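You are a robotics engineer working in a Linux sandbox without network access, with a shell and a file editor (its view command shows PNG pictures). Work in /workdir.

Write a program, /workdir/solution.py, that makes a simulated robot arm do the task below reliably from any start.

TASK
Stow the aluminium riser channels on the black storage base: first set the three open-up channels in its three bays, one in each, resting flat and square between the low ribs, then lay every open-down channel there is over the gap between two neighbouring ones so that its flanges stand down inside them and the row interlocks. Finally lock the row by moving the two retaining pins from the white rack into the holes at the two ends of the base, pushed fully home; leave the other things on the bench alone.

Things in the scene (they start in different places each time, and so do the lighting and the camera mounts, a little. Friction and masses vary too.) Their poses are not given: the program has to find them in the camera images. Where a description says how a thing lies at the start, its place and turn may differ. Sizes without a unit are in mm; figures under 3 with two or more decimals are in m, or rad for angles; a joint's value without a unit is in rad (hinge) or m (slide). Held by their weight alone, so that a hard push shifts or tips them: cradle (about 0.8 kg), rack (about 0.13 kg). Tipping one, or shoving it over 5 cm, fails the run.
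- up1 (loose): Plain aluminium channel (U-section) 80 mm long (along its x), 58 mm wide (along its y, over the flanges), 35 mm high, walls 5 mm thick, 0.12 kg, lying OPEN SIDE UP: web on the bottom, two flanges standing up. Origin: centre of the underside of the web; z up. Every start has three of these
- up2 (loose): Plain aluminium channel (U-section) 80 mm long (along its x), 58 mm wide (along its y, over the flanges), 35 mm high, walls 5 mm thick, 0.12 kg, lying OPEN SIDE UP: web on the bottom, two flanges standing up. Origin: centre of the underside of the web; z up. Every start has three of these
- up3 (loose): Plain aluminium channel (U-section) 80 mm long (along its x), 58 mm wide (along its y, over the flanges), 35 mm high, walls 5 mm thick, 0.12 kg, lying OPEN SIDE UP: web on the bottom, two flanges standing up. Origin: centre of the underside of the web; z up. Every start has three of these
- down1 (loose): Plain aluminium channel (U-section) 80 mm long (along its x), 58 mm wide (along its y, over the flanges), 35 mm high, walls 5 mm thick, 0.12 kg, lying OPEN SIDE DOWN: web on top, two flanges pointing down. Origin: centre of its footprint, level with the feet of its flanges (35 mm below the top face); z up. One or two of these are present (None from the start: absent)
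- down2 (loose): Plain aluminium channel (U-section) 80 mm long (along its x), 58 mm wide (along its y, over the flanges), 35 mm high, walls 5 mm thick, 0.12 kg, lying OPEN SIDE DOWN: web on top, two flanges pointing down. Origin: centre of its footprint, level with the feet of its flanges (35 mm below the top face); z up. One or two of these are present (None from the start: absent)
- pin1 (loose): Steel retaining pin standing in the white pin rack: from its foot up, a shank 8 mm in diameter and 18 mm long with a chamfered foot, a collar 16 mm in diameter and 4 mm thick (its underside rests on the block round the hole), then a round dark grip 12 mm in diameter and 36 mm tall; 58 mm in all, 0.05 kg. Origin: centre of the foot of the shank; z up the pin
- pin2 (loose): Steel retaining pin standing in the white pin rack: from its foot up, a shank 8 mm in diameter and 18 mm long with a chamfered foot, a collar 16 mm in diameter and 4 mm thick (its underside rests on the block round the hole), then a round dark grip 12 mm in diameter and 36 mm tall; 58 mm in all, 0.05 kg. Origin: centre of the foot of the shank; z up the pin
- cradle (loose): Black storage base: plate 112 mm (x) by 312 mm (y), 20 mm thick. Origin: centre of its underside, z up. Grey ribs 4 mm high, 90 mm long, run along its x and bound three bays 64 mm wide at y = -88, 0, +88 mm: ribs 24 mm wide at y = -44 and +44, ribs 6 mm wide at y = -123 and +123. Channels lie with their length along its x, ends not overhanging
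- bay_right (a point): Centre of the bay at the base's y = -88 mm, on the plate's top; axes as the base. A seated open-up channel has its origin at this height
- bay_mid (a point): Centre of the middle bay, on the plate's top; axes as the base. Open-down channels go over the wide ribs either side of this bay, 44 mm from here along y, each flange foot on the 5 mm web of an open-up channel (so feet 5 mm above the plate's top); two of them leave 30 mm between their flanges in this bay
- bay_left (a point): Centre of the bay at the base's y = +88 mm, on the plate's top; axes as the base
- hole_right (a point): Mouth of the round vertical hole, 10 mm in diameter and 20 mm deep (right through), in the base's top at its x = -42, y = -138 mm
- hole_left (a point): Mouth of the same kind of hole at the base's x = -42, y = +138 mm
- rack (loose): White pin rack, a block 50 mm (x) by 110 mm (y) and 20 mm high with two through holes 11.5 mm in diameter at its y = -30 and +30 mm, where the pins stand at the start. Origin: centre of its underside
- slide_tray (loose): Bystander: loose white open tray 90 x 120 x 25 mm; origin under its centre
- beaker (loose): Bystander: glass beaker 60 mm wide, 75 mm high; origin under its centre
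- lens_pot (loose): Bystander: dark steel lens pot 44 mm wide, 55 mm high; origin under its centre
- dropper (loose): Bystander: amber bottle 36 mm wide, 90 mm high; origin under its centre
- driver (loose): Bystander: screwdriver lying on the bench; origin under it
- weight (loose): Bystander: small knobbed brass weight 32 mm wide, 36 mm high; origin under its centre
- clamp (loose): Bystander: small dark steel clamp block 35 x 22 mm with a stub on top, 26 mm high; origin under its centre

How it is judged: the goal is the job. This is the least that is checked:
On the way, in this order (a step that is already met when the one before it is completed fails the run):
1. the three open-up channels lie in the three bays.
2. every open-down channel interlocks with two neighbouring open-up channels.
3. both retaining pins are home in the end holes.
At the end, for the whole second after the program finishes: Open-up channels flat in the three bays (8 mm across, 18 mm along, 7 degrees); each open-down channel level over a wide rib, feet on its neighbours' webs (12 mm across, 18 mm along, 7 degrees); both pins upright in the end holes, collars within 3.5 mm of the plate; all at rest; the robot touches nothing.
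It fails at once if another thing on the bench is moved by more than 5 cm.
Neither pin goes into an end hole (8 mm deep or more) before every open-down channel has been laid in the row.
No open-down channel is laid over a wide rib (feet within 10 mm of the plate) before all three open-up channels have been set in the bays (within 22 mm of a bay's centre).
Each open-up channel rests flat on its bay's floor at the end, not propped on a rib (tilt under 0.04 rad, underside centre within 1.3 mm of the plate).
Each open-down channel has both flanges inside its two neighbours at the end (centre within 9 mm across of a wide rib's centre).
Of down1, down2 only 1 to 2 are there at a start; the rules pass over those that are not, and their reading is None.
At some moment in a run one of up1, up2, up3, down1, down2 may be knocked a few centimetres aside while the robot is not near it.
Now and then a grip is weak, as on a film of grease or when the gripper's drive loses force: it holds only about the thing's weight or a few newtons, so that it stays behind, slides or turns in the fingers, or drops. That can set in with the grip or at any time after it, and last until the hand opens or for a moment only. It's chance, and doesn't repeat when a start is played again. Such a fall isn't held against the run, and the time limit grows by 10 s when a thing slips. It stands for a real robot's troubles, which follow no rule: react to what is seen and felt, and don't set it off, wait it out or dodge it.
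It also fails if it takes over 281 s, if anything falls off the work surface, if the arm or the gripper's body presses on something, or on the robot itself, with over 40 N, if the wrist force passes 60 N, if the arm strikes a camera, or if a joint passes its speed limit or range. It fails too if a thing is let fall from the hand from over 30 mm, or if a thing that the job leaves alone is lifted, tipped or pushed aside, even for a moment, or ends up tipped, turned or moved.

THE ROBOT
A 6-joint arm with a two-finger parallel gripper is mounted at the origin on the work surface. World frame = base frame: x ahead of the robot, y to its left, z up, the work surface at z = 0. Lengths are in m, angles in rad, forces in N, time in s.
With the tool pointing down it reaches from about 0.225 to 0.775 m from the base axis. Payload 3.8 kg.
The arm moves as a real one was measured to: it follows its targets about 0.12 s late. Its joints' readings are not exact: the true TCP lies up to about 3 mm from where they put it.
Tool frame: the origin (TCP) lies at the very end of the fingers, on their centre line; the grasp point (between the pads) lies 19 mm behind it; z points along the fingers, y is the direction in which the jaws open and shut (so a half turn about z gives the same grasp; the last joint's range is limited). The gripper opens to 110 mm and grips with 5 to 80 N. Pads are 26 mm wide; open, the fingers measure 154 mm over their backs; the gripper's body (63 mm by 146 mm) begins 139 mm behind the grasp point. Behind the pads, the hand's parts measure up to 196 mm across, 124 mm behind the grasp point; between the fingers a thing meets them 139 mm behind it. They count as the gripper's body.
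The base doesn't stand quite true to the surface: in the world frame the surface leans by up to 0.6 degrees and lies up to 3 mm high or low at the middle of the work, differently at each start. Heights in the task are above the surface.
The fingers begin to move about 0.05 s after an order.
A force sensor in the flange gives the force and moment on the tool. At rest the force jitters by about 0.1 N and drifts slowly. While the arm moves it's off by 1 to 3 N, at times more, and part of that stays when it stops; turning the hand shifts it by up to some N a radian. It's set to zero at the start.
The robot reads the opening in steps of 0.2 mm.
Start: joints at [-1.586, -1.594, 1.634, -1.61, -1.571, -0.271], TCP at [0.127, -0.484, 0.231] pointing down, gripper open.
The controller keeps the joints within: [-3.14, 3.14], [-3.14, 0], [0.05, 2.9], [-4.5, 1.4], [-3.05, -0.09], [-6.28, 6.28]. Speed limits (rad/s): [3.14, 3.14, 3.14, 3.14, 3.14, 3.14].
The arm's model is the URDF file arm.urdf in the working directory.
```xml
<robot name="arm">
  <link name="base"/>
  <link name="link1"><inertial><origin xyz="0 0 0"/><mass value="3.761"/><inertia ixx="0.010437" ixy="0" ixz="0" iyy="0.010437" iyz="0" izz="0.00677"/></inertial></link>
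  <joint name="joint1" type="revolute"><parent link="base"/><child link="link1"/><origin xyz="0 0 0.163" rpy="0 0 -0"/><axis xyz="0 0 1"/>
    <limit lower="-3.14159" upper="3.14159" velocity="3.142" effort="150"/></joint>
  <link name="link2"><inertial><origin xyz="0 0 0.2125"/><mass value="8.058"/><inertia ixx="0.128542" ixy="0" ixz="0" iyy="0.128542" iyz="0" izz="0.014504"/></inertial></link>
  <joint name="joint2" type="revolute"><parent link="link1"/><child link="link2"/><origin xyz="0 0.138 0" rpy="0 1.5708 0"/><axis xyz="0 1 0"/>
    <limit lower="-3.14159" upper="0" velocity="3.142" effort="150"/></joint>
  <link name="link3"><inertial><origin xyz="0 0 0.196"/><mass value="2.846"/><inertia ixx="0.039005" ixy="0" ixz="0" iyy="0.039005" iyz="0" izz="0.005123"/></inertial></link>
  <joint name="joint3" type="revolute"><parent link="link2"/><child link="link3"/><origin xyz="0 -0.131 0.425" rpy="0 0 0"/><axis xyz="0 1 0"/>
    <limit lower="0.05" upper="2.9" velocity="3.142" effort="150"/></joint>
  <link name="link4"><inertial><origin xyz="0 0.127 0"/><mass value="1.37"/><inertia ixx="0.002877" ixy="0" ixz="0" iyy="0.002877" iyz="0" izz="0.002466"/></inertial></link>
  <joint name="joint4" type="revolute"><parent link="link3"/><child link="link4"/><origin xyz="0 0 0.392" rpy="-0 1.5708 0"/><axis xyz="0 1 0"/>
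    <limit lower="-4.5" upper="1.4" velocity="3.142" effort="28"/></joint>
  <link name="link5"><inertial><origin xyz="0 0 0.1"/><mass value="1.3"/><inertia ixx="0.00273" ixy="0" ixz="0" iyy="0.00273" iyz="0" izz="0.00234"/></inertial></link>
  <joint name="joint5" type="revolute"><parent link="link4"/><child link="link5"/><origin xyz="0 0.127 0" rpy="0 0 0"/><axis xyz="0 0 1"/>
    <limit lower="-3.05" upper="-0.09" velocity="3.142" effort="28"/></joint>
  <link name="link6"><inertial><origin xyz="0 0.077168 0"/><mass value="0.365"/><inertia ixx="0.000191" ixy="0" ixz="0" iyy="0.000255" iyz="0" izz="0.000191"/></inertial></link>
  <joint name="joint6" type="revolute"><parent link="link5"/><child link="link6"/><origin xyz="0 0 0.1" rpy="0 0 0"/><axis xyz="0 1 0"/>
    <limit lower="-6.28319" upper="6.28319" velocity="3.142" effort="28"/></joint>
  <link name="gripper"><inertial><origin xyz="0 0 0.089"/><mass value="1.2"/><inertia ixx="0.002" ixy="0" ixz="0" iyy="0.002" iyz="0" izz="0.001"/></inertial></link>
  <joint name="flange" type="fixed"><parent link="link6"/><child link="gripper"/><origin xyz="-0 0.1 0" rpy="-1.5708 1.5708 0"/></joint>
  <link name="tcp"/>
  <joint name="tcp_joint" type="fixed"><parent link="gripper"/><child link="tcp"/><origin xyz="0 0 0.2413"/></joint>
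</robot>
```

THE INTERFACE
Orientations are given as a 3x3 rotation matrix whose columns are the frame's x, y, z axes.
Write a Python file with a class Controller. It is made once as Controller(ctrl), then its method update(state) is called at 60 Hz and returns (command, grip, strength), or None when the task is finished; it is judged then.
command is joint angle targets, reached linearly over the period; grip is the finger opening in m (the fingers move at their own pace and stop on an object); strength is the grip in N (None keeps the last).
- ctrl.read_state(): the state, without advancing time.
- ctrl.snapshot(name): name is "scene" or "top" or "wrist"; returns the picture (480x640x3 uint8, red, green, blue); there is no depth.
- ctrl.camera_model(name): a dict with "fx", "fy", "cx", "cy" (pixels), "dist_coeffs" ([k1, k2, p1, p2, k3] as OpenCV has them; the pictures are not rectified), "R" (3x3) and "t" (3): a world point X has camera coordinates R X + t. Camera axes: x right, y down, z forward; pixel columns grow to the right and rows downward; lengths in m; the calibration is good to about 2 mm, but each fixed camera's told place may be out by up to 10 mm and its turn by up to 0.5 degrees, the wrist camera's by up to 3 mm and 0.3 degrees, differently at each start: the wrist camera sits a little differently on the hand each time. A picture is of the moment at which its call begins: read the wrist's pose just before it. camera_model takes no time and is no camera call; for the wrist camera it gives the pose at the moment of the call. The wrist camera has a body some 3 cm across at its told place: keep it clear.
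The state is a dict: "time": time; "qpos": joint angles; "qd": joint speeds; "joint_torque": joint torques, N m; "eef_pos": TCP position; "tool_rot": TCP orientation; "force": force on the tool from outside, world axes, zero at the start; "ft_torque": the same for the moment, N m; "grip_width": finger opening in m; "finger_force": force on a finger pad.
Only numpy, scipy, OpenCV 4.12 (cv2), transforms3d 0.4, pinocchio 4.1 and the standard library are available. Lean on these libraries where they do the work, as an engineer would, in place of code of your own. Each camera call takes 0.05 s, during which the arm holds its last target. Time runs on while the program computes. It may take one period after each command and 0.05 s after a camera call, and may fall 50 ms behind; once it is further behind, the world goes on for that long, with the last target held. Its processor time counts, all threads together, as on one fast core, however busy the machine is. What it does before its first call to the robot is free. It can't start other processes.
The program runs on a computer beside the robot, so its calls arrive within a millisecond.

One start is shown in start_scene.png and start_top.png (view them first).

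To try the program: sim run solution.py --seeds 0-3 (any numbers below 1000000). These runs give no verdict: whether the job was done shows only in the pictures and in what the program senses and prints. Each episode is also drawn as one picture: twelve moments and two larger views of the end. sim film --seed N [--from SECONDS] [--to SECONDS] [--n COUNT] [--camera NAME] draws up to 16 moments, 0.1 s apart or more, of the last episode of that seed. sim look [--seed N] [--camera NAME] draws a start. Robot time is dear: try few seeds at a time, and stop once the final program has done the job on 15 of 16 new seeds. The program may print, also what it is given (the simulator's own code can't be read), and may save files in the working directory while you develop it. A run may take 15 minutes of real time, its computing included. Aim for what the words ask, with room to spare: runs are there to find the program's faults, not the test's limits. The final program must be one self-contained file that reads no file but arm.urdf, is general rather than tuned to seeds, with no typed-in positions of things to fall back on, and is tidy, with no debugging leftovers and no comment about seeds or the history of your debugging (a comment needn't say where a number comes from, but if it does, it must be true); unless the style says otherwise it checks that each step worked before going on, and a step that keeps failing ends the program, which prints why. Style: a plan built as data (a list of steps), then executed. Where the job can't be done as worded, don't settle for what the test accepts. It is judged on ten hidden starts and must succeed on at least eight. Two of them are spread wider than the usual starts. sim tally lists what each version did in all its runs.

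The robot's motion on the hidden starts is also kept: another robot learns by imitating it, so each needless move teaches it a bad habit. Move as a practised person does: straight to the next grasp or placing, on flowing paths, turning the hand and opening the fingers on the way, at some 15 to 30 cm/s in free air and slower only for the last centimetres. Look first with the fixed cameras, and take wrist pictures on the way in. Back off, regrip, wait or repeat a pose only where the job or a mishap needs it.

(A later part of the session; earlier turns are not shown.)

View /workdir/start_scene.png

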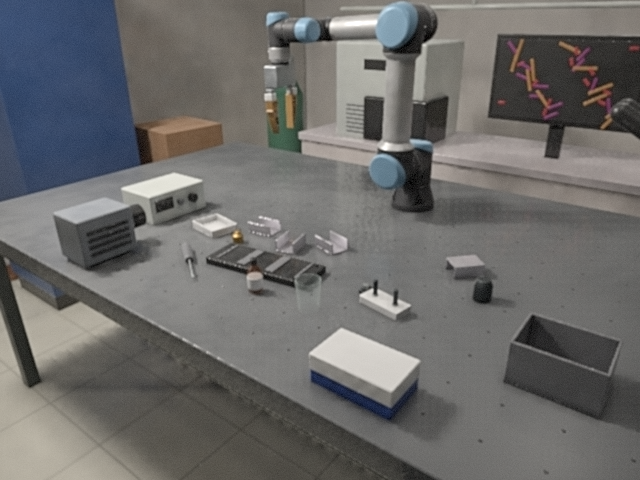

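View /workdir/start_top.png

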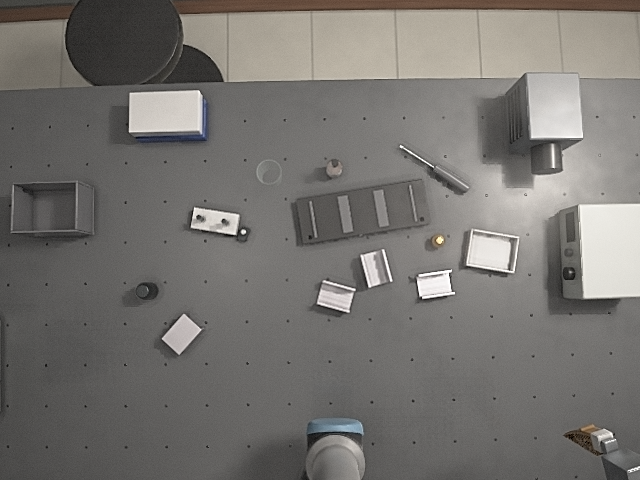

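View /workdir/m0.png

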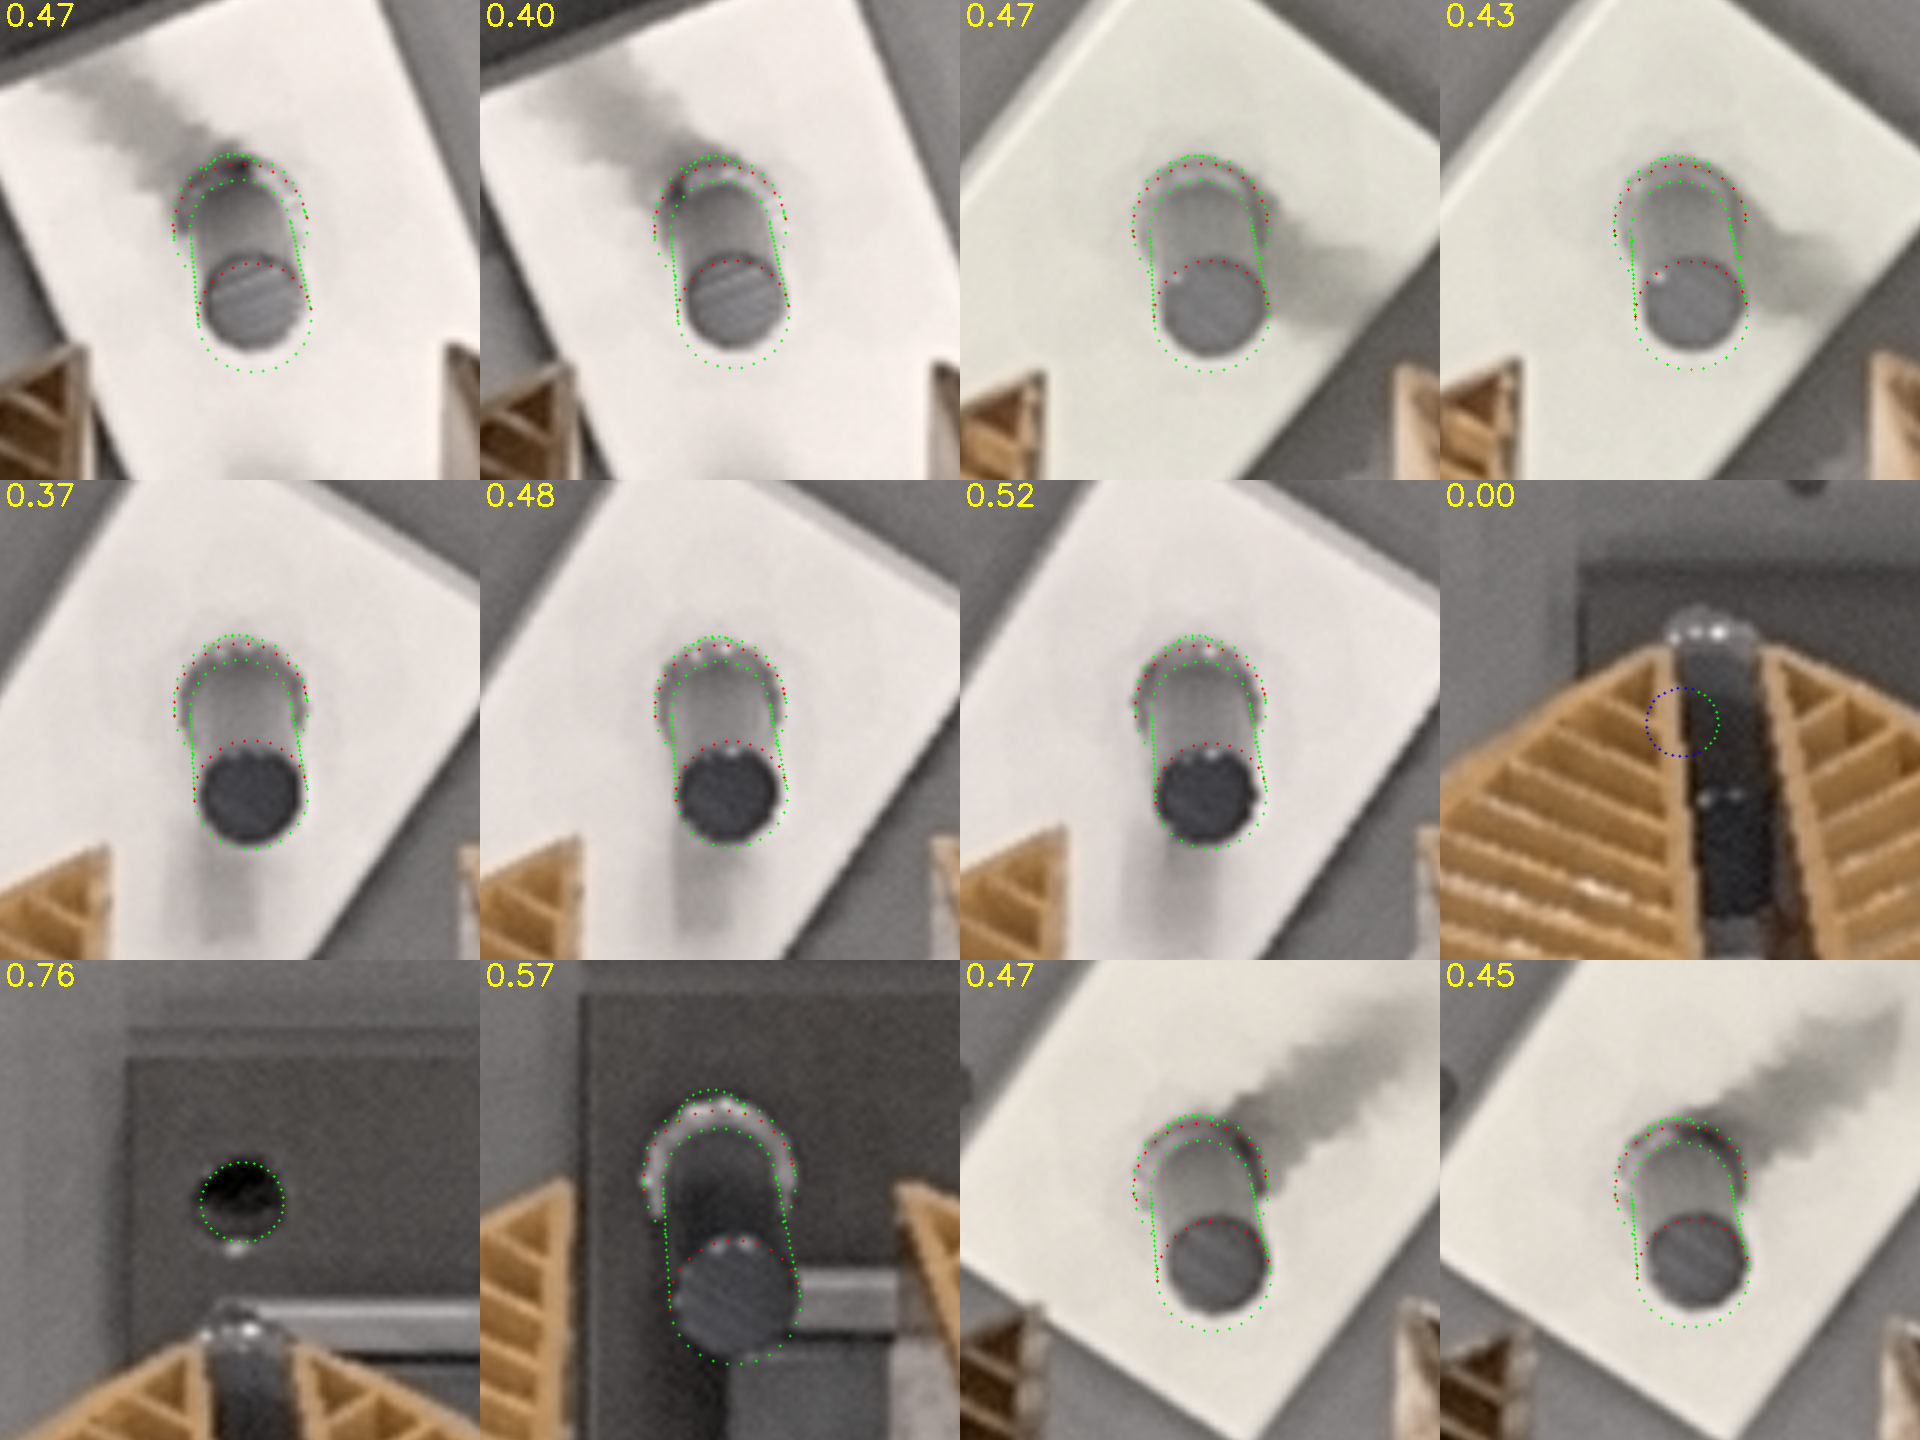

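```bash
cd /workdir; cat > t6.py <<'E'
from an import *
Ls=[load(f) for f in ('4108.22','4119.58','4177.71','4112.25')]
for g in (1,1.6,2.2,3):
  print('gamma',g)
  for L in Ls:
    out=[];seen=set()
    for i,n,c,A,B,q in L['fits']:
        if i<2 or (i,n) in seen or c not in('see_pin','see_channel','see_base') : continue
        seen.add((i,n));v=view(L,i);v.grey=(150*(v.grey/150)**g/g).astype(np.float32)
        if n=='PIN_IN_RACK': A=B.copy();A[2,3]=z+.002
        T,q2=v.fit(getattr(S,n),A if n=='PIN_IN_RACK' else B,SHIFTED if n=='PIN_IN_RACK' else (.01,.01,.01,.005,.005,.1),(4,3,2,2))
        z=T[2,3];out.append((n,z*1e3,q2))
    print('  ',' '.join('%s %.1f q%.2f'%(n,*np.mean([o[1:] for o in out if o[0]==n],0)) for n in('OPEN_UP','OPEN_DOWN','BASE','RACK','PIN_IN_RACK')))
L=Ls[2]
for l in L['log'][::4]:
    st=l[0]
    if 42.2<st['time']<44.4: print('%.2f'%st['time'],st['eef_pos']*1e3,st['force'],st['finger_force'],st['grip_width'])
E
python3 t6.py
```

```text
gamma 1
   OPEN_UP 3.0 q0.94 OPEN_DOWN 2.1 q0.91 BASE 2.6 q0.55 RACK 8.9 q0.97 PIN_IN_RACK 10.8 q0.43
   OPEN_UP 0.4 q0.92 OPEN_DOWN -0.7 q0.89 BASE -0.9 q0.51 RACK 11.3 q0.97 PIN_IN_RACK 14.3 q0.45
   OPEN_UP -0.7 q0.85 OPEN_DOWN -1.6 q0.85 BASE -1.2 q0.54 RACK 3.3 q0.96 PIN_IN_RACK 4.9 q0.44
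   OPEN_UP -5.5 q0.91 OPEN_DOWN -4.2 q0.96 BASE -1.8 q0.58 RACK 1.7 q0.96 PIN_IN_RACK 3.5 q0.47
gamma 1.6
   OPEN_UP 2.2 q0.94 OPEN_DOWN 1.5 q0.91 BASE 2.5 q0.51 RACK 8.2 q0.98 PIN_IN_RACK 10.2 q0.46
   OPEN_UP -0.1 q0.92 OPEN_DOWN -1.2 q0.88 BASE -1.0 q0.48 RACK 10.2 q0.97 PIN_IN_RACK 13.2 q0.46
   OPEN_UP -1.5 q0.85 OPEN_DOWN -2.7 q0.86 BASE -1.2 q0.51 RACK 2.4 q0.97 PIN_IN_RACK 4.0 q0.49
   OPEN_UP -6.3 q0.91 OPEN_DOWN -5.2 q0.96 BASE -1.9 q0.55 RACK 1.0 q0.97 PIN_IN_RACK 2.9 q0.48
gamma 2.2
   OPEN_UP 1.6 q0.93 OPEN_DOWN 0.9 q0.92 BASE 2.4 q0.46 RACK 7.6 q0.98 PIN_IN_RACK 9.6 q0.48
   OPEN_UP -0.6 q0.91 OPEN_DOWN -1.6 q0.86 BASE -1.1 q0.43 RACK 9.1 q0.97 PIN_IN_RACK 12.1 q0.49
   OPEN_UP -2.2 q0.86 OPEN_DOWN -3.4 q0.88 BASE -1.2 q0.48 RACK 1.5 q0.98 PIN_IN_RACK 3.1 q0.55
   OPEN_UP -6.9 q0.91 OPEN_DOWN -5.9 q0.95 BASE -2.0 q0.51 RACK 0.4 q0.98 PIN_IN_RACK 2.3 q0.51
gamma 3
   OPEN_UP 0.9 q0.93 OPEN_DOWN 0.4 q0.92 BASE 2.3 q0.40 RACK 7.0 q0.98 PIN_IN_RACK 9.0 q0.50
   OPEN_UP -1.1 q0.91 OPEN_DOWN -2.2 q0.84 BASE -1.2 q0.38 RACK 7.7 q0.97 PIN_IN_RACK 10.7 q0.53
   OPEN_UP -2.9 q0.86 OPEN_DOWN -4.2 q0.89 BASE -1.3 q0.43 RACK 0.6 q0.98 PIN_IN_RACK 2.3 q0.60
   OPEN_UP -7.7 q0.91 OPEN_DOWN -6.6 q0.94 BASE -2.1 q0.46 RACK -0.3 q0.98 PIN_IN_RACK 1.6 q0.55
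42.26 [576.   68.   67.8] [-2.7  1.4 -0.7] 18.000014319259208 0.00814
42.33 [577.3  68.3  63.3] [-3.1  2.  -0.3] 17.999951764941216 0.00814
42.39 [578.4  68.6  60.9] [-2.6  1.7 -0.2] 17.999973002588376 0.00814
42.46 [579.1  68.7  59.4] [-3.1  2.2 -0.1] 17.99998228030745 0.00814
42.52 [579.3  68.7  57.9] [-3.   2.4 -0.1] 18.000028280366678 0.00814
42.59 [579.3  68.7  56.6] [-3.2  2.2  0.2] 18.00001618161332 0.00814
42.66 [579.4  68.7  55.3] [-3.3  1.5 -0.4] 18.00004122516839 0.00814
42.73 [579.4  68.8  53.9] [-3.7  2.4 -0.5] 17.99997913709376 0.00814
42.79 [579.4  68.8  52.6] [-3.6  2.3 -0.3] 17.99995863548247 0.00814
42.86 [579.4  68.7  51.5] [-3.2  2.1 -0. ] 17.999977748841047 0.00814
42.92 [579.4  68.8  50.2] [-3.2  2.2 -0.2] 17.99995814129943 0.00814
42.99 [579.4  68.7  49.1] [-3.5  2.1 -0.1] 17.999999177700374 0.00814
43.06 [579.4  68.8  47.8] [-3.3  2.4 -0. ] 17.999989381351043 0.00814
43.12 [579.4  68.8  46.6] [-3.4  2.3  0.5] 17.99998722039163 0.00814
43.19 [579.4  68.7  45.5] [-3.1  2.   0.1] 18.000002808112185 0.00814
43.26 [579.4  68.7  44.6] [-3.2  2.4 -0.4] 17.999990321695805 0.00814
43.33 [579.5  68.8  44. ] [-3.5  2.4 -0.1] 18.000004428613465 0.00814
43.39 [579.5  68.8  42.9] [-3.   2.2 -0.1] 18.000002919870894 0.00814
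43.46 [579.5  68.8  41.2] [-2.9  3.3 -0.3] 17.99999182432657 0.00814
43.52 [579.4  68.7  39.5] [-3.   2.7  0.3] 17.999998065351974 0.00814
43.59 [579.4  68.8  37.8] [-3.3  2.3 -0. ] 17.999996429134626 0.00814
43.66 [579.4  68.7  36.3] [-3.3  2.5  0.1] 18.000001721957233 0.00814
43.73 [579.4  68.7  35. ] [-3.4  2.7  0.1] 17.99998633330688 0.00814
43.79 [579.4  68.8  33.8] [-3.3  2.7  2.6] 18.000244216091232 0.00814
43.86 [579.5  68.8  32.7] [-3.6  2.5  2.1] 18.0000350055343 0.008360000000000001
43.92 [579.5  68.8  31.5] [-3.6  2.7  1.7] 18.00000102564809 0.008360000000000001
43.99 [579.5  68.7  30.3] [-3.5  2.2  1.8] 18.00000516246655 0.00858
44.06 [579.5  68.8  29.1] [-4.1  2.5  2.2] 18.00000796909444 0.00858
44.12 [579.6  68.7  28. ] [-5.2  2.1 10. ] 18.005103771574795 0.00858
44.19 [579.7  68.7  27.3] [-3.4  2.  -0.2] 0.0 0.01782
44.26 [579.4  68.7  26.6] [-3.2  2.5 -0.1] 0.0 0.02706
44.33 [579.4  68.8  26.4] [-3.3  2.6 -0.1] 0.0 0.02926
44.39 [579.4  68.8  26.5] [-3.3  2.6 -0.3] 0.0 0.029920000000000002
```

```bash
cd /workdir; python3 - <<'E'
s=open('solution.py').read()
def rep(a,b,n=1):
    global s
    assert s.count(a)>=1,a
    s=s.replace(a,b)
def between(a,b,new):
    global s
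    i=s.index(a);j=s.index(b,i);s=s[:i]+new+s[j:]
between('class Pin(Shape):','    def outline(self, eye):\n        up =','''class Pin(Shape):
    """A retaining pin, as parts (radius, from z, to z, contrast).

    A part is darker than its surroundings (-1), brighter (+1), or may be either (0).
    """

    def __init__(self, *parts):
        super().__init__([], [((0, 0, 0), (0, 0, 58))],
                         [((-8, -8, 18), (8, 8, 22)), ((-6, -6, 0), (6, 6, 58))])
        self.parts = parts

''')
between("        runs = [(6 * radial","        points, tangents, bright","""        runs = [(6 * radial + 22 * up, around, (radial - up) * (self.parts[-2][3] >= 0))]
        for radius, z0, z1, contrast in self.parts:
            axis = np.outer(np.arange(z0 + 1, z1, 2.0), up)
            runs += [(axis + radius * out, 0 * axis + up, 0 * axis - contrast * out)
                     for out in (side, -side)]
            for z, cap in ((z0, -up), (z1, up)):
                if not any(r > radius and low <= z <= high for r, low, high, _ in self.parts):
                    out = np.where(facing, cap, radial) * (facing != (cap @ sight > 0))
                    runs.append((radius * radial + z * up, around, -contrast * out))
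""")
rep("for radius, z0, z1 in self.PARTS:","for radius, z0, z1, _ in self.parts:")
rep("PIN, PIN_IN_RACK, PIN_IN_BASE = Pin(0), Pin(-1), Pin(+1)","""PIN = Pin((4, 0, 18, 0), (8, 18, 22, 0), (5.9, 22, 57.7, -1))
PIN_IN_BASE = Pin((8, 18, 22, 1), (6, 22, 57.5, 0))
PIN_IN_RACK = Pin((7.5, 18, 22, -1), (5.4, 22, 57, -1))         # against white it looks slimmer""")
rep("SHANK = 0.018\n","""SHANK = 0.018
# Where else a pin is tried when it misses its hole, along and across the pads.
PECKS = np.array([(2, 0), (-2, 0), (0, 2), (0, -2), (4, 0), (-4, 0), (-2.5, -2), (-2.5, 2), (2.5, 2),
                  (2.5, -2), (6, 0), (-6, 0), (0, 4), (0, -4)]) * MM
""")
rep('''    lost: bool = False ''','''    fallen: bool = False        # it may lie at any height and tilt
    lost: bool = False ''')
rep("        self.clutter = self.find_clutter(view)\n","        self.clutter = self.find_clutter(view)\n        self.floor_points = {}\n")
between("        thing.pose, thing.close_seen, thing.lost = T","    def stowed(",'''        thing.pose, thing.close_seen, thing.lost = T, True, False
        if thing is self.base:
            self.floor_points[thing] = apply(T, [(0, -0.1, 0), (0, 0, 0), (0, 0.1, 0)])
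            for other in self.things:
                if other.slot is not None:
                    other.pose = T @ other.slot
        elif thing in self.channels and not thing.fallen:
            self.floor_points[thing] = T[:3, 3]

    def floor(self, T):
        """Height of the bench under a pose: a plane, leaning little, through what stood on it."""
        points = np.vstack([np.empty((0, 3)), *self.floor_points.values()])
        A = np.c_[np.ones(len(points)), points[:, :2] - T[:2, 3]]
        return np.linalg.solve(A.T @ A + np.diag([0.01, 0.02, 0.02]), A.T @ points[:, 2])[0]

    def on_floor(self, T, height=0.0):
        """The pose raised or lowered to a height above the bench."""
        return pose((0, 0, self.floor(T) + height - T[2, 3])) @ T

''')
rep('''        change = (to - self.goal) * axes
        duration = ramp + max(norm(change[:3]) / speed, norm(change[3:]) / TURN_RATE, ramp)
''','''        change = (to - self.goal) * axes
        at_speed = max(norm(change[:3]) / speed, norm(change[3:]) / TURN_RATE)
        ramp = np.clip(np.sqrt(2 * at_speed * ramp), 0.1, ramp)
        duration = ramp + max(at_speed, ramp)
''')
i=s.index("class Job:");j=s.index("class Controller:")
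s=s[:i]+'''class Job:
    """The steps of the plan as generators, which yield once for every control period."""

    def __init__(self, ctrl, arm):
        self.ctrl, self.arm = ctrl, arm
        self.bench = None
        self.load = self.grasp = None       # what the fingers hold, and how
        self.unsure = False                 # the load may have moved in the fingers

    def run(self):
        try:
            self.arm.calibrate()
            self.bench = Bench(View(self.ctrl.snapshot("top"), self.ctrl.camera_model("top")))
            plan = make_plan(self.bench, self.arm.goal[:2])
            while step := next((s for s in plan if s.thing.slot is None), None):
                yield from self.execute(step)
            print("The row is stowed and locked.")
        except GiveUp as reason:
            print(f"Stopped: {reason}.")
            self.rise(HIGH)
        while self.arm.strokes:
            yield

    def execute(self, step):
        """One try at a step; it is done when its thing has a slot."""
        thing = step.thing
        step.tries += 1
        if step.tries > TRIES:
            raise GiveUp(f"{thing.name} is not in the {step.place} after {TRIES} tries")
        try:
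            if thing.lost:
                yield from self.look_for(thing)
            if self.load is None:
                yield from self.fetch(thing)
            yield from (self.insert(step) if thing.shape is PIN else self.lay(step))
            yield from self.let_go()
            yield from self.confirm(step)
        except Mishap as mishap:
            print(f"{self.arm.state['time']:.1f} s, {thing.name}: {mishap}.")
            self.arm.halt()
            self.arm.usual_force = np.array(self.arm.state["force"])
            self.unsure = True

    # ------------------------------------------------------------ moving

    def grip_is_weak(self):
        return self.arm.state["finger_force"] < 0.6 * self.grasp.strength

    def tick(self, bump=BUMP):
        """One period, minding the load and the force on the hand."""
        yield
        state = self.arm.state
        if self.load is not None:
            self.unsure |= self.grip_is_weak()
            if state["grip_width"] < self.grasp.width - 0.008:
                self.load.pose = self.arm.tool @ self.grasp.hold
                self.load.lost, self.load = True, None
                raise Mishap("it slipped out of the fingers")
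        if norm(state["force"] - self.arm.usual_force) > bump:
            self.arm.stop()
            raise Mishap("the hand met something")

    def until(self, time, bump=BUMP):
        while self.arm.clock < time:
            yield from self.tick(bump)

    def rise(self, z):
        return self.arm.glide(max(z, self.arm.goal[2]), HEIGHT, 0.22, 0.3)

    def cross(self, tool, z, opening=None):
        """Rise to z and, once nearly there, set off for above the pose; returns the arrival time."""
        arm = self.arm
        self.rise(z)
        while arm.left()[2] > 0.04:
            yield from self.tick(2 * BUMP)
        target = arm.coordinates(tool)
        target[2] = z
        arrival = arm.glide(target, True, CRUISE, 0.4)
        if opening is not None:
            yield from self.until(arm.clock + 0.2)
            arm.opening = opening
        return arrival

    def approach(self, aim, look, z, opening=None):
        """Travel at height z and come down to the pose aim().

        Two pictures on the way go to look(view, close), and the path follows what aim() then says.
        The hand is still moving on return, so that the next stroke blends in.
        """
        arm = self.arm
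        yield from self.until((yield from self.cross(aim(), z, opening)) - 0.25)
        look((yield from arm.picture()), False)
        arm.glide(arm.coordinates(aim()), ACROSS, 0.2, 0.2)
        while norm(arm.left()[:2]) > 0.012 or norm(arm.left()[3:]) > 0.15:
            yield from self.tick()
        yield from self.until(arm.glide(aim()[2, 3], HEIGHT, 0.15, 0.3) - 0.32)
        look((yield from arm.picture()), True)
        arm.glide(arm.coordinates(aim()), ACROSS, 0.1, 0.14)
        while norm(arm.left()[:2]) > 0.003 or norm(arm.left()[3:]) > 0.04:
            yield from self.tick()

    def feel_down(self, z, floor, force):
        """Go down to z, then creep on until the force is met, or to the floor."""
        arm = self.arm
        if z < arm.goal[2]:
            yield from self.until(arm.glide(z, HEIGHT, 0.04 if self.unsure else 0.1, 0.22) - 0.12)
        free = arm.usual_force[2]
        while arm.goal[2] - arm.left()[2] > floor:
            if arm.state["force"][2] - free > force:
                arm.stop()
                return
            arm.goal[2] -= CREEP * PERIOD
            yield from self.tick(2 * BUMP)

    # ------------------------------------------------------------ fetching

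    def fetch(self, thing):
        arm, is_pin = self.arm, thing.shape is PIN
        choose = self.pin_grasp if is_pin else self.channel_grasp
        self.grasp, self.unsure = choose(thing), False

        def look(view, close):
            (self.see_pin if is_pin else self.see_channel)(view, thing, close)
            self.grasp = choose(thing)
            arm.opening = self.grasp.opening

        def aim(short=0.037):
            return thing.pose @ inv(self.grasp.hold) @ pose((0, 0, -short))

        z = max(self.bench.floor(thing.pose) + HIGH, aim()[2, 3] + 0.045)
        try:
            yield from self.approach(aim, look, z, self.grasp.opening)
            target = arm.coordinates(aim(0))
            if is_pin and tilt_of(thing.pose) > 1:
                yield from self.reach_lying_pin(target)
            else:
                yield from self.until(arm.glide(target, True, 0.04 if thing.fallen else 0.1, 0.22) + 0.05)
        except Mishap:
            thing.lost = True
            raise
        yield from self.take(thing)

    def reach_lying_pin(self, target):
        """Touch what the pin lies on with the fingertips: that tells how it will sit in them."""
        arm = self.arm
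        yield from self.until(arm.glide(target + 0.006 * HEIGHT, True, 0.06, 0.22))
        yield from self.feel_down(target[2] + 0.006, target[2] - 0.012, TOUCH)
        yield from self.until(arm.glide(arm.goal[2] + TIP_CLEARANCE, HEIGHT, 0.02, 0.1) + 0.1, 2 * BUMP)

    def take(self, thing):
        """Close on the thing and start to lift. If the grip feels weak, put it back and grip anew."""
        arm, grasp, z = self.arm, self.grasp, self.arm.goal[2]
        for last in (False, False, True):
            arm.opening, arm.strength = 0.0, grasp.strength
            yield from self.until(arm.clock + 0.25, 2 * BUMP)
            if abs(arm.state["grip_width"] - grasp.width + 0.002) > 0.005:
                arm.opening, thing.lost = grasp.opening, True
                yield from self.until(arm.clock + 0.2, 2 * BUMP)
                raise Mishap("the fingers did not close on it")
            self.load = thing
            if not self.grip_is_weak():
                self.rise(self.bench.floor(thing.pose) + LOW + z - thing.pose[2, 3])
                while arm.left()[2] > 0.05 and not self.grip_is_weak():
                    yield from self.tick(2 * BUMP)
            if last or not self.grip_is_weak():
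                return
            print(f"{arm.state['time']:.1f} s, {thing.name}: the grip feels weak.")
            arm.halt()
            yield from self.feel_down(z + 0.004, z, TOUCH)
            self.load, arm.opening = None, grasp.opening
            yield from self.until(arm.clock + 0.2)
            yield from self.until(arm.glide(z, HEIGHT, 0.05, 0.15))
            self.unsure = False

    def channel_grasp(self, thing):
        """Across both flanges: central and deep, unless a neighbour is in the way."""
        obstacles = self.bench.obstacles(thing)
        side = min(DOWNWARD, HALF_TURN @ DOWNWARD, key=lambda T: self.arm.turn_cost(thing.pose @ T))

        def cost(option):
            along, tips, opening = option
            room = finger_room(thing.pose @ pose((along, 0, tips)) @ side, opening, obstacles)
            return 10 * max(0.005 - room, 0) + 0.5 * abs(along) + tips - opening

        along, tips, opening = min(itertools.product(
            (0, -0.01, 0.01, -0.02, 0.02), (0.011, 0.017, 0.023), (0.07, 0.064)), key=cost)
        return Grasp(inv(pose((along, 0, tips)) @ side), opening, 30, 0.058)

    def pin_grasp(self, thing):
        """By its grip, with the hand turned as for the hole; a lying pin, from aslant."""
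        if tilt_of(thing.pose) > 1:
            axis = thing.pose[:3, 2]
            corner = apply(thing.pose, (0, 0, 0.032)) + (0, 0, TIP_CLEARANCE - 0.0075)
            tool = pose(corner, np.arctan2(axis[1], axis[0]), np.pi / 4) @ DOWNWARD @ pose((-PAD, 0, 0))
            return Grasp(inv(tool) @ thing.pose, 0.028, 25, 0.012)
        yaw = yaw_of(self.bench.base.pose)
        turn = min((pose(thing.pose[:3, 3], yaw + side * np.pi / 2) for side in (-1, 1)),
                   key=lambda T: self.arm.turn_cost(T @ DOWNWARD))
        return Grasp(inv(turn @ pose((0.003, 0, 0.03)) @ DOWNWARD) @ thing.pose, 0.032, 18, 0.012)

    def see_channel(self, view, thing, close):
        """Measure a loose channel; from afar, allow for its having been knocked aside."""
        T, quality = view.fit(thing.shape, thing.pose, FREE if thing.fallen else RESTING, (6, 4, 2, 2))
        if not thing.fallen and (quality < 0.6 or not close):
            T, quality = self.match(view, thing, [turned(thing.pose, range(0, 180, 6))], 0.075, RESTING)
        if quality > 0.55:
            self.bench.seen_close(thing, T)
        elif close:
            raise Mishap("it is not where it was")

    def see_pin(self, view, thing, close):
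        bench, rack = self.bench, self.bench.rack
        if thing.fallen:
            T, quality = view.fit(PIN, thing.pose, LYING if tilt_of(thing.pose) > 1 else SHIFTED, (6, 4, 2, 2))
        else:
            standing = inv(rack.pose) @ thing.pose
            guesses = turned(bench.on_floor(rack.pose), (-3, 0, 3))
            T, quality = view.fit(RACK, view.search(RACK, guesses, 0.025, 0.002, 1)[0][1], LEVEL)
            if quality > 0.5:
                bench.seen_close(rack, T)
                thing.pose = T @ standing
            T, quality = view.fit(PIN_IN_RACK, thing.pose, SHIFTED, (5, 3, 2, 2))
        if close:
            if quality < 0.4:
                raise Mishap("it is not where it was")
            thing.pose, thing.close_seen = T, True

    # ------------------------------------------------------------ finding what has gone astray

    def match(self, view, thing, families, reach, slack, shape=None):
        """The best fit, and its quality, from families of guesses; other things are passed over."""
        shape = shape or thing.shape
        others = [other for other in self.bench.channels if other is not thing and not other.lost]
        found = sorted((f for guesses in families for f in view.search(shape, guesses, reach, 0.002, 4)),
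                       key=lambda f: -f[0])
        best = (None, 0.0)
        for score, T in found[:3 * len(families) + 1]:
            if score > 0.5 * found[0][0]:
                T, quality = view.fit(shape, T, slack)
                taken = thing.shape is not PIN and any(
                    apart(T, other.pose) < 0.03 and abs(T[2, 3] - other.pose[2, 3]) < 0.025 for other in others)
                if quality > best[1] and not taken:
                    best = T, quality
        return best

    def spot_channel(self, view, thing, centre):
        flat = self.bench.on_floor(pose(centre[:3, 3]))
        T, quality = self.match(view, thing, [turned(flat, range(0, 180, 6))], 0.11, RESTING)
        if quality > 0.8 and abs(T[2, 3] - self.bench.floor(T)) < 0.005:
            return T, False
        tilts = [(0, 0)] + [tilt for a in (-0.6, -0.3, 0.3, 0.6) for tilt in ((a, 0), (0, a))]
        families = [turned(flat @ pose((0, 0, z), 0, *tilt), range(0, 180, 6))
                    for z in (0.01, 0.035, 0.055) for tilt in tilts]
        T, quality = self.match(view, thing, families, 0.11, FREE)
        return (T if quality > 0.65 else None), True

    def spot_pin(self, view, thing, centre):
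        bench = self.bench
        for hole in RACK_HOLES:
            place = bench.rack.pose @ hole
            if not any(pin is not thing and apart(pin.pose, place) < 0.01 for pin in bench.pins):
                T, quality = view.fit(PIN_IN_RACK, place, SHIFTED, (5, 3, 2, 2))
                if quality > 0.5:
                    return T, False
        families = [turned(bench.on_floor(pose(centre[:3, 3]), z) @ PIN_LYING, range(0, 360, 8))
                    for z in (0, 0.022)]
        T, quality = self.match(view, thing, families, 0.11, LYING)
        return (T if quality > 0.6 else None), True

    def look_for(self, thing):
        """Find a thing with the wrist camera: from where the hand is, then from above and around."""
        arm, last = self.arm, thing.pose
        spot = self.spot_pin if thing.shape is PIN else self.spot_channel
        yield from self.until(self.rise(self.bench.floor(last) + HIGH) - 0.2, 2 * BUMP)
        arm.opening = 0.07
        yield from self.until(arm.clock + 0.25)
        places = [(0, 0), (0, 0), (-0.12, 0), (0, 0.15), (0.1, 0), (0, -0.15)]
        for k, (x, y) in enumerate(places):
            centre = pose((x, y, 0)) @ last
            if k > 0:
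                above = pose(centre[:3, 3], arm.goal[3]) @ pose((0.05, 0, 0))
                above[:2, 3] *= min(1, 0.72 / norm(above[:2, 3]))
                yield from self.until((yield from self.cross(above @ DOWNWARD, 0.14, 0.11)))
            T, fallen = spot((yield from arm.picture()), thing, centre)
            if T is not None:
                thing.pose, thing.fallen, thing.lost, thing.close_seen = T, fallen, False, True
                return
        raise GiveUp(f"{thing.name} cannot be found")

    # ------------------------------------------------------------ stowing

    def see_base(self, view):
        bench, base = self.bench, self.bench.base
        behind = bench.stowed()
        if self.load is not None:
            behind.append((self.load.shape, view.tool @ self.grasp.hold))
        T, quality = view.fit(BASE, base.pose, RESTING, (5, 3, 2, 2), behind)
        if quality < 0.5 or not base.close_seen:
            guess = view.search(BASE, turned(base.pose, (-3, -1.5, 0, 1.5, 3)), 0.035, 0.002, 1)[0][1]
            T, quality = max((T, quality), view.fit(BASE, guess, RESTING, behind=behind), key=lambda f: f[1])
        if quality > 0.4:
            bench.seen_close(base, T)
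        return quality > 0.4

    def see_load(self, view):
        """Notice if the channel has slid or turned between the fingers."""
        shape, expected = self.load.shape, view.tool @ self.grasp.hold

        def moved(T):
            change = inv(expected) @ T
            return norm(change[:3, 3]) > 0.003 or tilt_of(change) > 0.05

        T, quality = view.fit(shape, expected, IN_FINGERS)
        if quality < 0.58 or moved(T):
            guesses = [view.tool @ pose((0, 0, slid)) @ self.grasp.hold @ pose(pitch=pitch)
                       for slid in (0, 0.008, 0.016) for pitch in (-0.4, -0.2, 0, 0.2, 0.4)]
            fits = [view.fit(shape, guess, IN_FINGERS, (8, 4, 2)) for guess in guesses]
            T, quality = max([(T, quality + 0.05)] + fits, key=lambda f: f[1])
            if quality > 0.55 and moved(T):
                self.grasp.hold, self.unsure = inv(view.tool) @ T, True

    def carrying_height(self, tool, least=0.0):
        """For the hand, on its way to this pose, with the underside of the load no lower than `least`."""
        height = self.bench.travel_height(self.arm.goal, tool[:2, 3]) + 0.02 * self.unsure
        return max(height, least) + self.grasp.hold[2, 3]

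    def lay(self, step):
        """Carry a channel to its place and set it down."""
        arm, base, grasp = self.arm, self.bench.base, self.grasp
        slot = min(step.slot, step.slot @ HALF_TURN,
                   key=lambda T: arm.turn_cost(base.pose @ T @ inv(grasp.hold)))
        hover = 0.014 if step.thing.shape is OPEN_UP else 0.038

        def look(view, close):
            self.see_load(view)
            if not self.see_base(view) and close:
                raise Mishap("the base cannot be made out")

        def aim():
            return base.pose @ pose((0, 0, hover)) @ slot @ inv(grasp.hold)

        least = (base.pose @ slot)[2, 3] + hover + 0.03
        yield from self.approach(aim, look, self.carrying_height(aim(), least))
        seat = aim()[2, 3] - hover
        yield from self.feel_down(seat + 0.006, seat - 0.005, TOUCH)
        if arm.goal[2] > seat + (0.008 if self.unsure or step.thing.fallen else 0.0035):
            raise Mishap(f"it does not go down into the {step.place}")

    def insert(self, step):
        """Carry a pin to its hole and push it home."""
        arm, base, grasp = self.arm, self.bench.base, self.grasp
        aslant = tilt_of(grasp.hold @ DOWNWARD) > 0.3
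        # An upright hand opens along the base's x; a slanting one leans away from the base.
        turns = (0,) if aslant else (-np.pi / 2, np.pi / 2)
        slot = min((step.slot @ pose(yaw=turn - yaw_of(inv(grasp.hold))) for turn in turns),
                   key=lambda T: arm.turn_cost(base.pose @ T @ inv(grasp.hold)))
        home = base.pose @ slot

        def look(view, close):
            if not aslant:
                guess = view.search(HOLE, [home @ pose((0, 0, SHANK))], 0.005, 0.0005, 1)[0][1]
                mouth, quality = view.fit(HOLE, guess, SHIFTED, (2, 2),
                                          [(PIN, view.tool @ grasp.hold)] + self.bench.stowed())
                if quality > 0.4:
                    home[:2, 3] = mouth[:2, 3]

        def aim(above=SHANK + 0.01):
            return pose((0, 0, above)) @ home @ inv(grasp.hold)

        yield from self.approach(aim, look, self.carrying_height(aim()))
        seat = arm.coordinates(aim(0))
        # A pin that slides in the fingers is pushed home by their tips on its collar.
        yield from self.feel_down(seat[2] + SHANK + 0.005, seat[2] - 0.01, PRESS)
        if arm.goal[2] > seat[2] + 0.005 and not (yield from self.peck(seat)):
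            raise Mishap(f"it does not go into the {step.place}")
        step.hole = home

    def peck(self, seat):
        """Feel for the hole round about; returns whether the pin is in it."""
        arm, stopped = self.arm, self.arm.goal[2]
        print(f"{arm.state['time']:.1f} s, {self.load.name}: it stopped short of home.")
        for x, y in PECKS:
            yield from self.until(arm.glide(arm.goal[2] + 0.002, HEIGHT, 0.03, 0.1) + 0.05, 2 * BUMP)
            before, free = arm.goal.copy(), np.array(arm.state["force"])
            shifted = np.r_[apply(pose(seat[:3], seat[3]), (x, y, 0)), seat[3:]]
            end, caught = arm.glide(shifted, ACROSS, 0.02, 0.1) + 0.1, False
            while arm.clock < end and not caught:
                yield from self.tick(2 * BUMP)
                caught = norm((arm.state["force"] - free)[:2]) > PRESS / 2
            if caught:      # the shank is in the hole already
                arm.stop()
                yield from self.until(arm.glide(before, ACROSS, 0.02, 0.1) + 0.1, 2 * BUMP)
            arm.usual_force = free
            yield from self.feel_down(arm.goal[2], stopped - SHANK - 0.008, PRESS * (2 if caught else 1))
            if caught or arm.goal[2] < stopped - 0.012:
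                return True
        return False

    def let_go(self):
        arm, thing = self.arm, self.load
        thing.pose, thing.lost, self.load = arm.tool @ self.grasp.hold, True, None
        arm.opening = self.grasp.width + (0.014 if thing.shape is PIN else 0.01)
        yield from self.until(arm.clock + 0.18, 2 * BUMP)

    def confirm(self, step):
        """Check, on the way up, that the thing lies as it should."""
        arm, bench, thing = self.arm, self.bench, step.thing
        self.rise(max(bench.base.pose[2, 3] + HIGH, arm.goal[2] + 0.06))
        while arm.left()[2] > 0.03:
            yield from self.tick(2 * BUMP)
        view = yield from arm.picture()
        thing.slot = step.slot
        if thing.shape is PIN:
            T, quality = view.fit(PIN_IN_BASE, step.hole, SHIFTED, (5, 3, 2, 2))
            good = quality > 0.35 and apart(T, step.hole) < 0.004
        else:
            self.see_base(view)
            T, quality = view.fit(thing.shape, thing.pose, SEATED)
            off = inv(bench.base.pose @ step.slot) @ T
            good = (quality > 0.5 and abs(off[0, 3]) < 0.01 and abs(off[2, 3]) < 0.004
                    and abs(off[1, 3]) + 0.04 * abs(off[1, 0]) < 0.004 and tilt_of(off) < 0.05)
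        if not good:
            thing.slot = None
            raise Mishap(f"it does not sit properly in the {step.place}")
        thing.lost = thing.fallen = False


'''+s[j:]
rep("    slot: np.ndarray\n\n\ndef covers","    slot: np.ndarray\n    tries: int = 0\n\n\ndef covers")
rep("IN_FINGERS = (","SEATED = (0.005, 0.003, 0.002, 0.03, 0.02, 0.05)\nLYING = (0.001, 0.01, 0.01, 0.2, 0.01, 0)\nIN_FINGERS = (")
rep("SHANK = 0.018\n","SHANK = 0.018\nPIN_LYING = pose((-0.032, 0, 0.0092), 0, np.pi / 2 + 0.056)     # on its collar and its top end\n")
rep("PAD = 13","TIP_CLEARANCE = 0.8 * MM                                # over the bench, for a lying pin\nPAD = 13")
rep("CREEP = 0.018","CREEP = 0.02 ")
rep("    def joints_for(",'''    def stop(self):
        """Stay where the hand really is."""
        self.strokes, self.goal = [], self.coordinates(self.tool)

    def joints_for(''')
between("    def obstacles(","    def travel_height",'''    def obstacles(self, thing):
        """Points on what stands near a thing, and on the bench under it."""
        grid = np.mgrid[-60:61:6, -60:61:6, 0:1].reshape(3, -1).T * MM
        points = np.vstack([apply(t.pose, t.shape.points) for t in self.things if t is not thing]
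                           + [self.clutter, self.clutter + (0, 0, 0.02),
                              grid + self.on_floor(thing.pose)[:3, 3]])
        return points[norm(points[:, :2] - thing.pose[:2, 3], axis=1) < 0.1]

''')
open('solution.py','w').write(s)
E
cat > t6.py <<'E'
from an import *
ims=[]
for f in ('4108.22','4119.58','4177.71','4112.25'):
    L=load(f);z=[x[4][2,3] for x in L['fits'] if x[1]=='BASE'][-1]
    for i,n,c,A,B,q in [x for x in L['fits'] if x[1] in('PIN_IN_RACK',)][:2]:
        v=view(L,i);A=B.copy();A[:3,3]+=(A[:3,3]-v.eye)*(A[2,3]-z-.002)/(v.eye[2]-A[2,3])
        B,q=v.fit(PIN_IN_RACK,A,SHIFTED,(5,3,2,2))
        ims.append(cv2.putText(over(v,getattr(S,n),B,40,6).copy(),'%.2f'%q,(5,25),0,1,(0,255,255),2))
grid(ims,4,'m0.png')
E
python3 t6.py; time ./go.sh 0-3
```

View /workdir/m0.png

```text
seed 0: ran (41.09 s, 0.86 s of it while the program computed)
  peaks (forces smoothed over 0.04 s; joint_speed as a share of its limit): {'wrist_N': 12.71, 'joint_speed': 0.58}
  printed:
       [weak 13.8 N at 16.56 open-up channel 2]
    The row is stowed and locked.
       [r1799224473.77.pkl]
seed 1: ran (47.88 s, 1.21 s of it while the program computed)
  peaks (forces smoothed over 0.04 s; joint_speed as a share of its limit): {'wrist_N': 12.37, 'joint_speed': 0.51}
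  printed:
    28.4 s, open-down channel 2: the grip feels weak.
       [weak 16.4 N at 28.38 open-down channel 2]
    The row is stowed and locked.
       [r1799224487.69.pkl]
seed 2: ran (49.18 s, 1.27 s of it while the program computed)
  peaks (forces smoothed over 0.04 s; joint_speed as a share of its limit): {'wrist_N': 13.78, 'joint_speed': 0.52}
  printed:
    The row is stowed and locked.
       [r1799224523.51.pkl]
seed 3: ran (45.83 s, 1.11 s of it while the program computed)
  peaks (forces smoothed over 0.04 s; joint_speed as a share of its limit): {'wrist_N': 11.25, 'joint_speed': 0.43}
  printed:
    The row is stowed and locked.
       [r1799224476.01.pkl]
seed 0 drawn, picture: /workdir/pics/film_51_0.png
seed 1 drawn, picture: /workdir/pics/film_51_1.png
seed 2 drawn, picture: /workdir/pics/film_51_2.png
seed 3 drawn, picture: /workdir/pics/film_51_3.png
4 run

real	2m44.205s
user	0m0.045s
sys	0m0.015s
```

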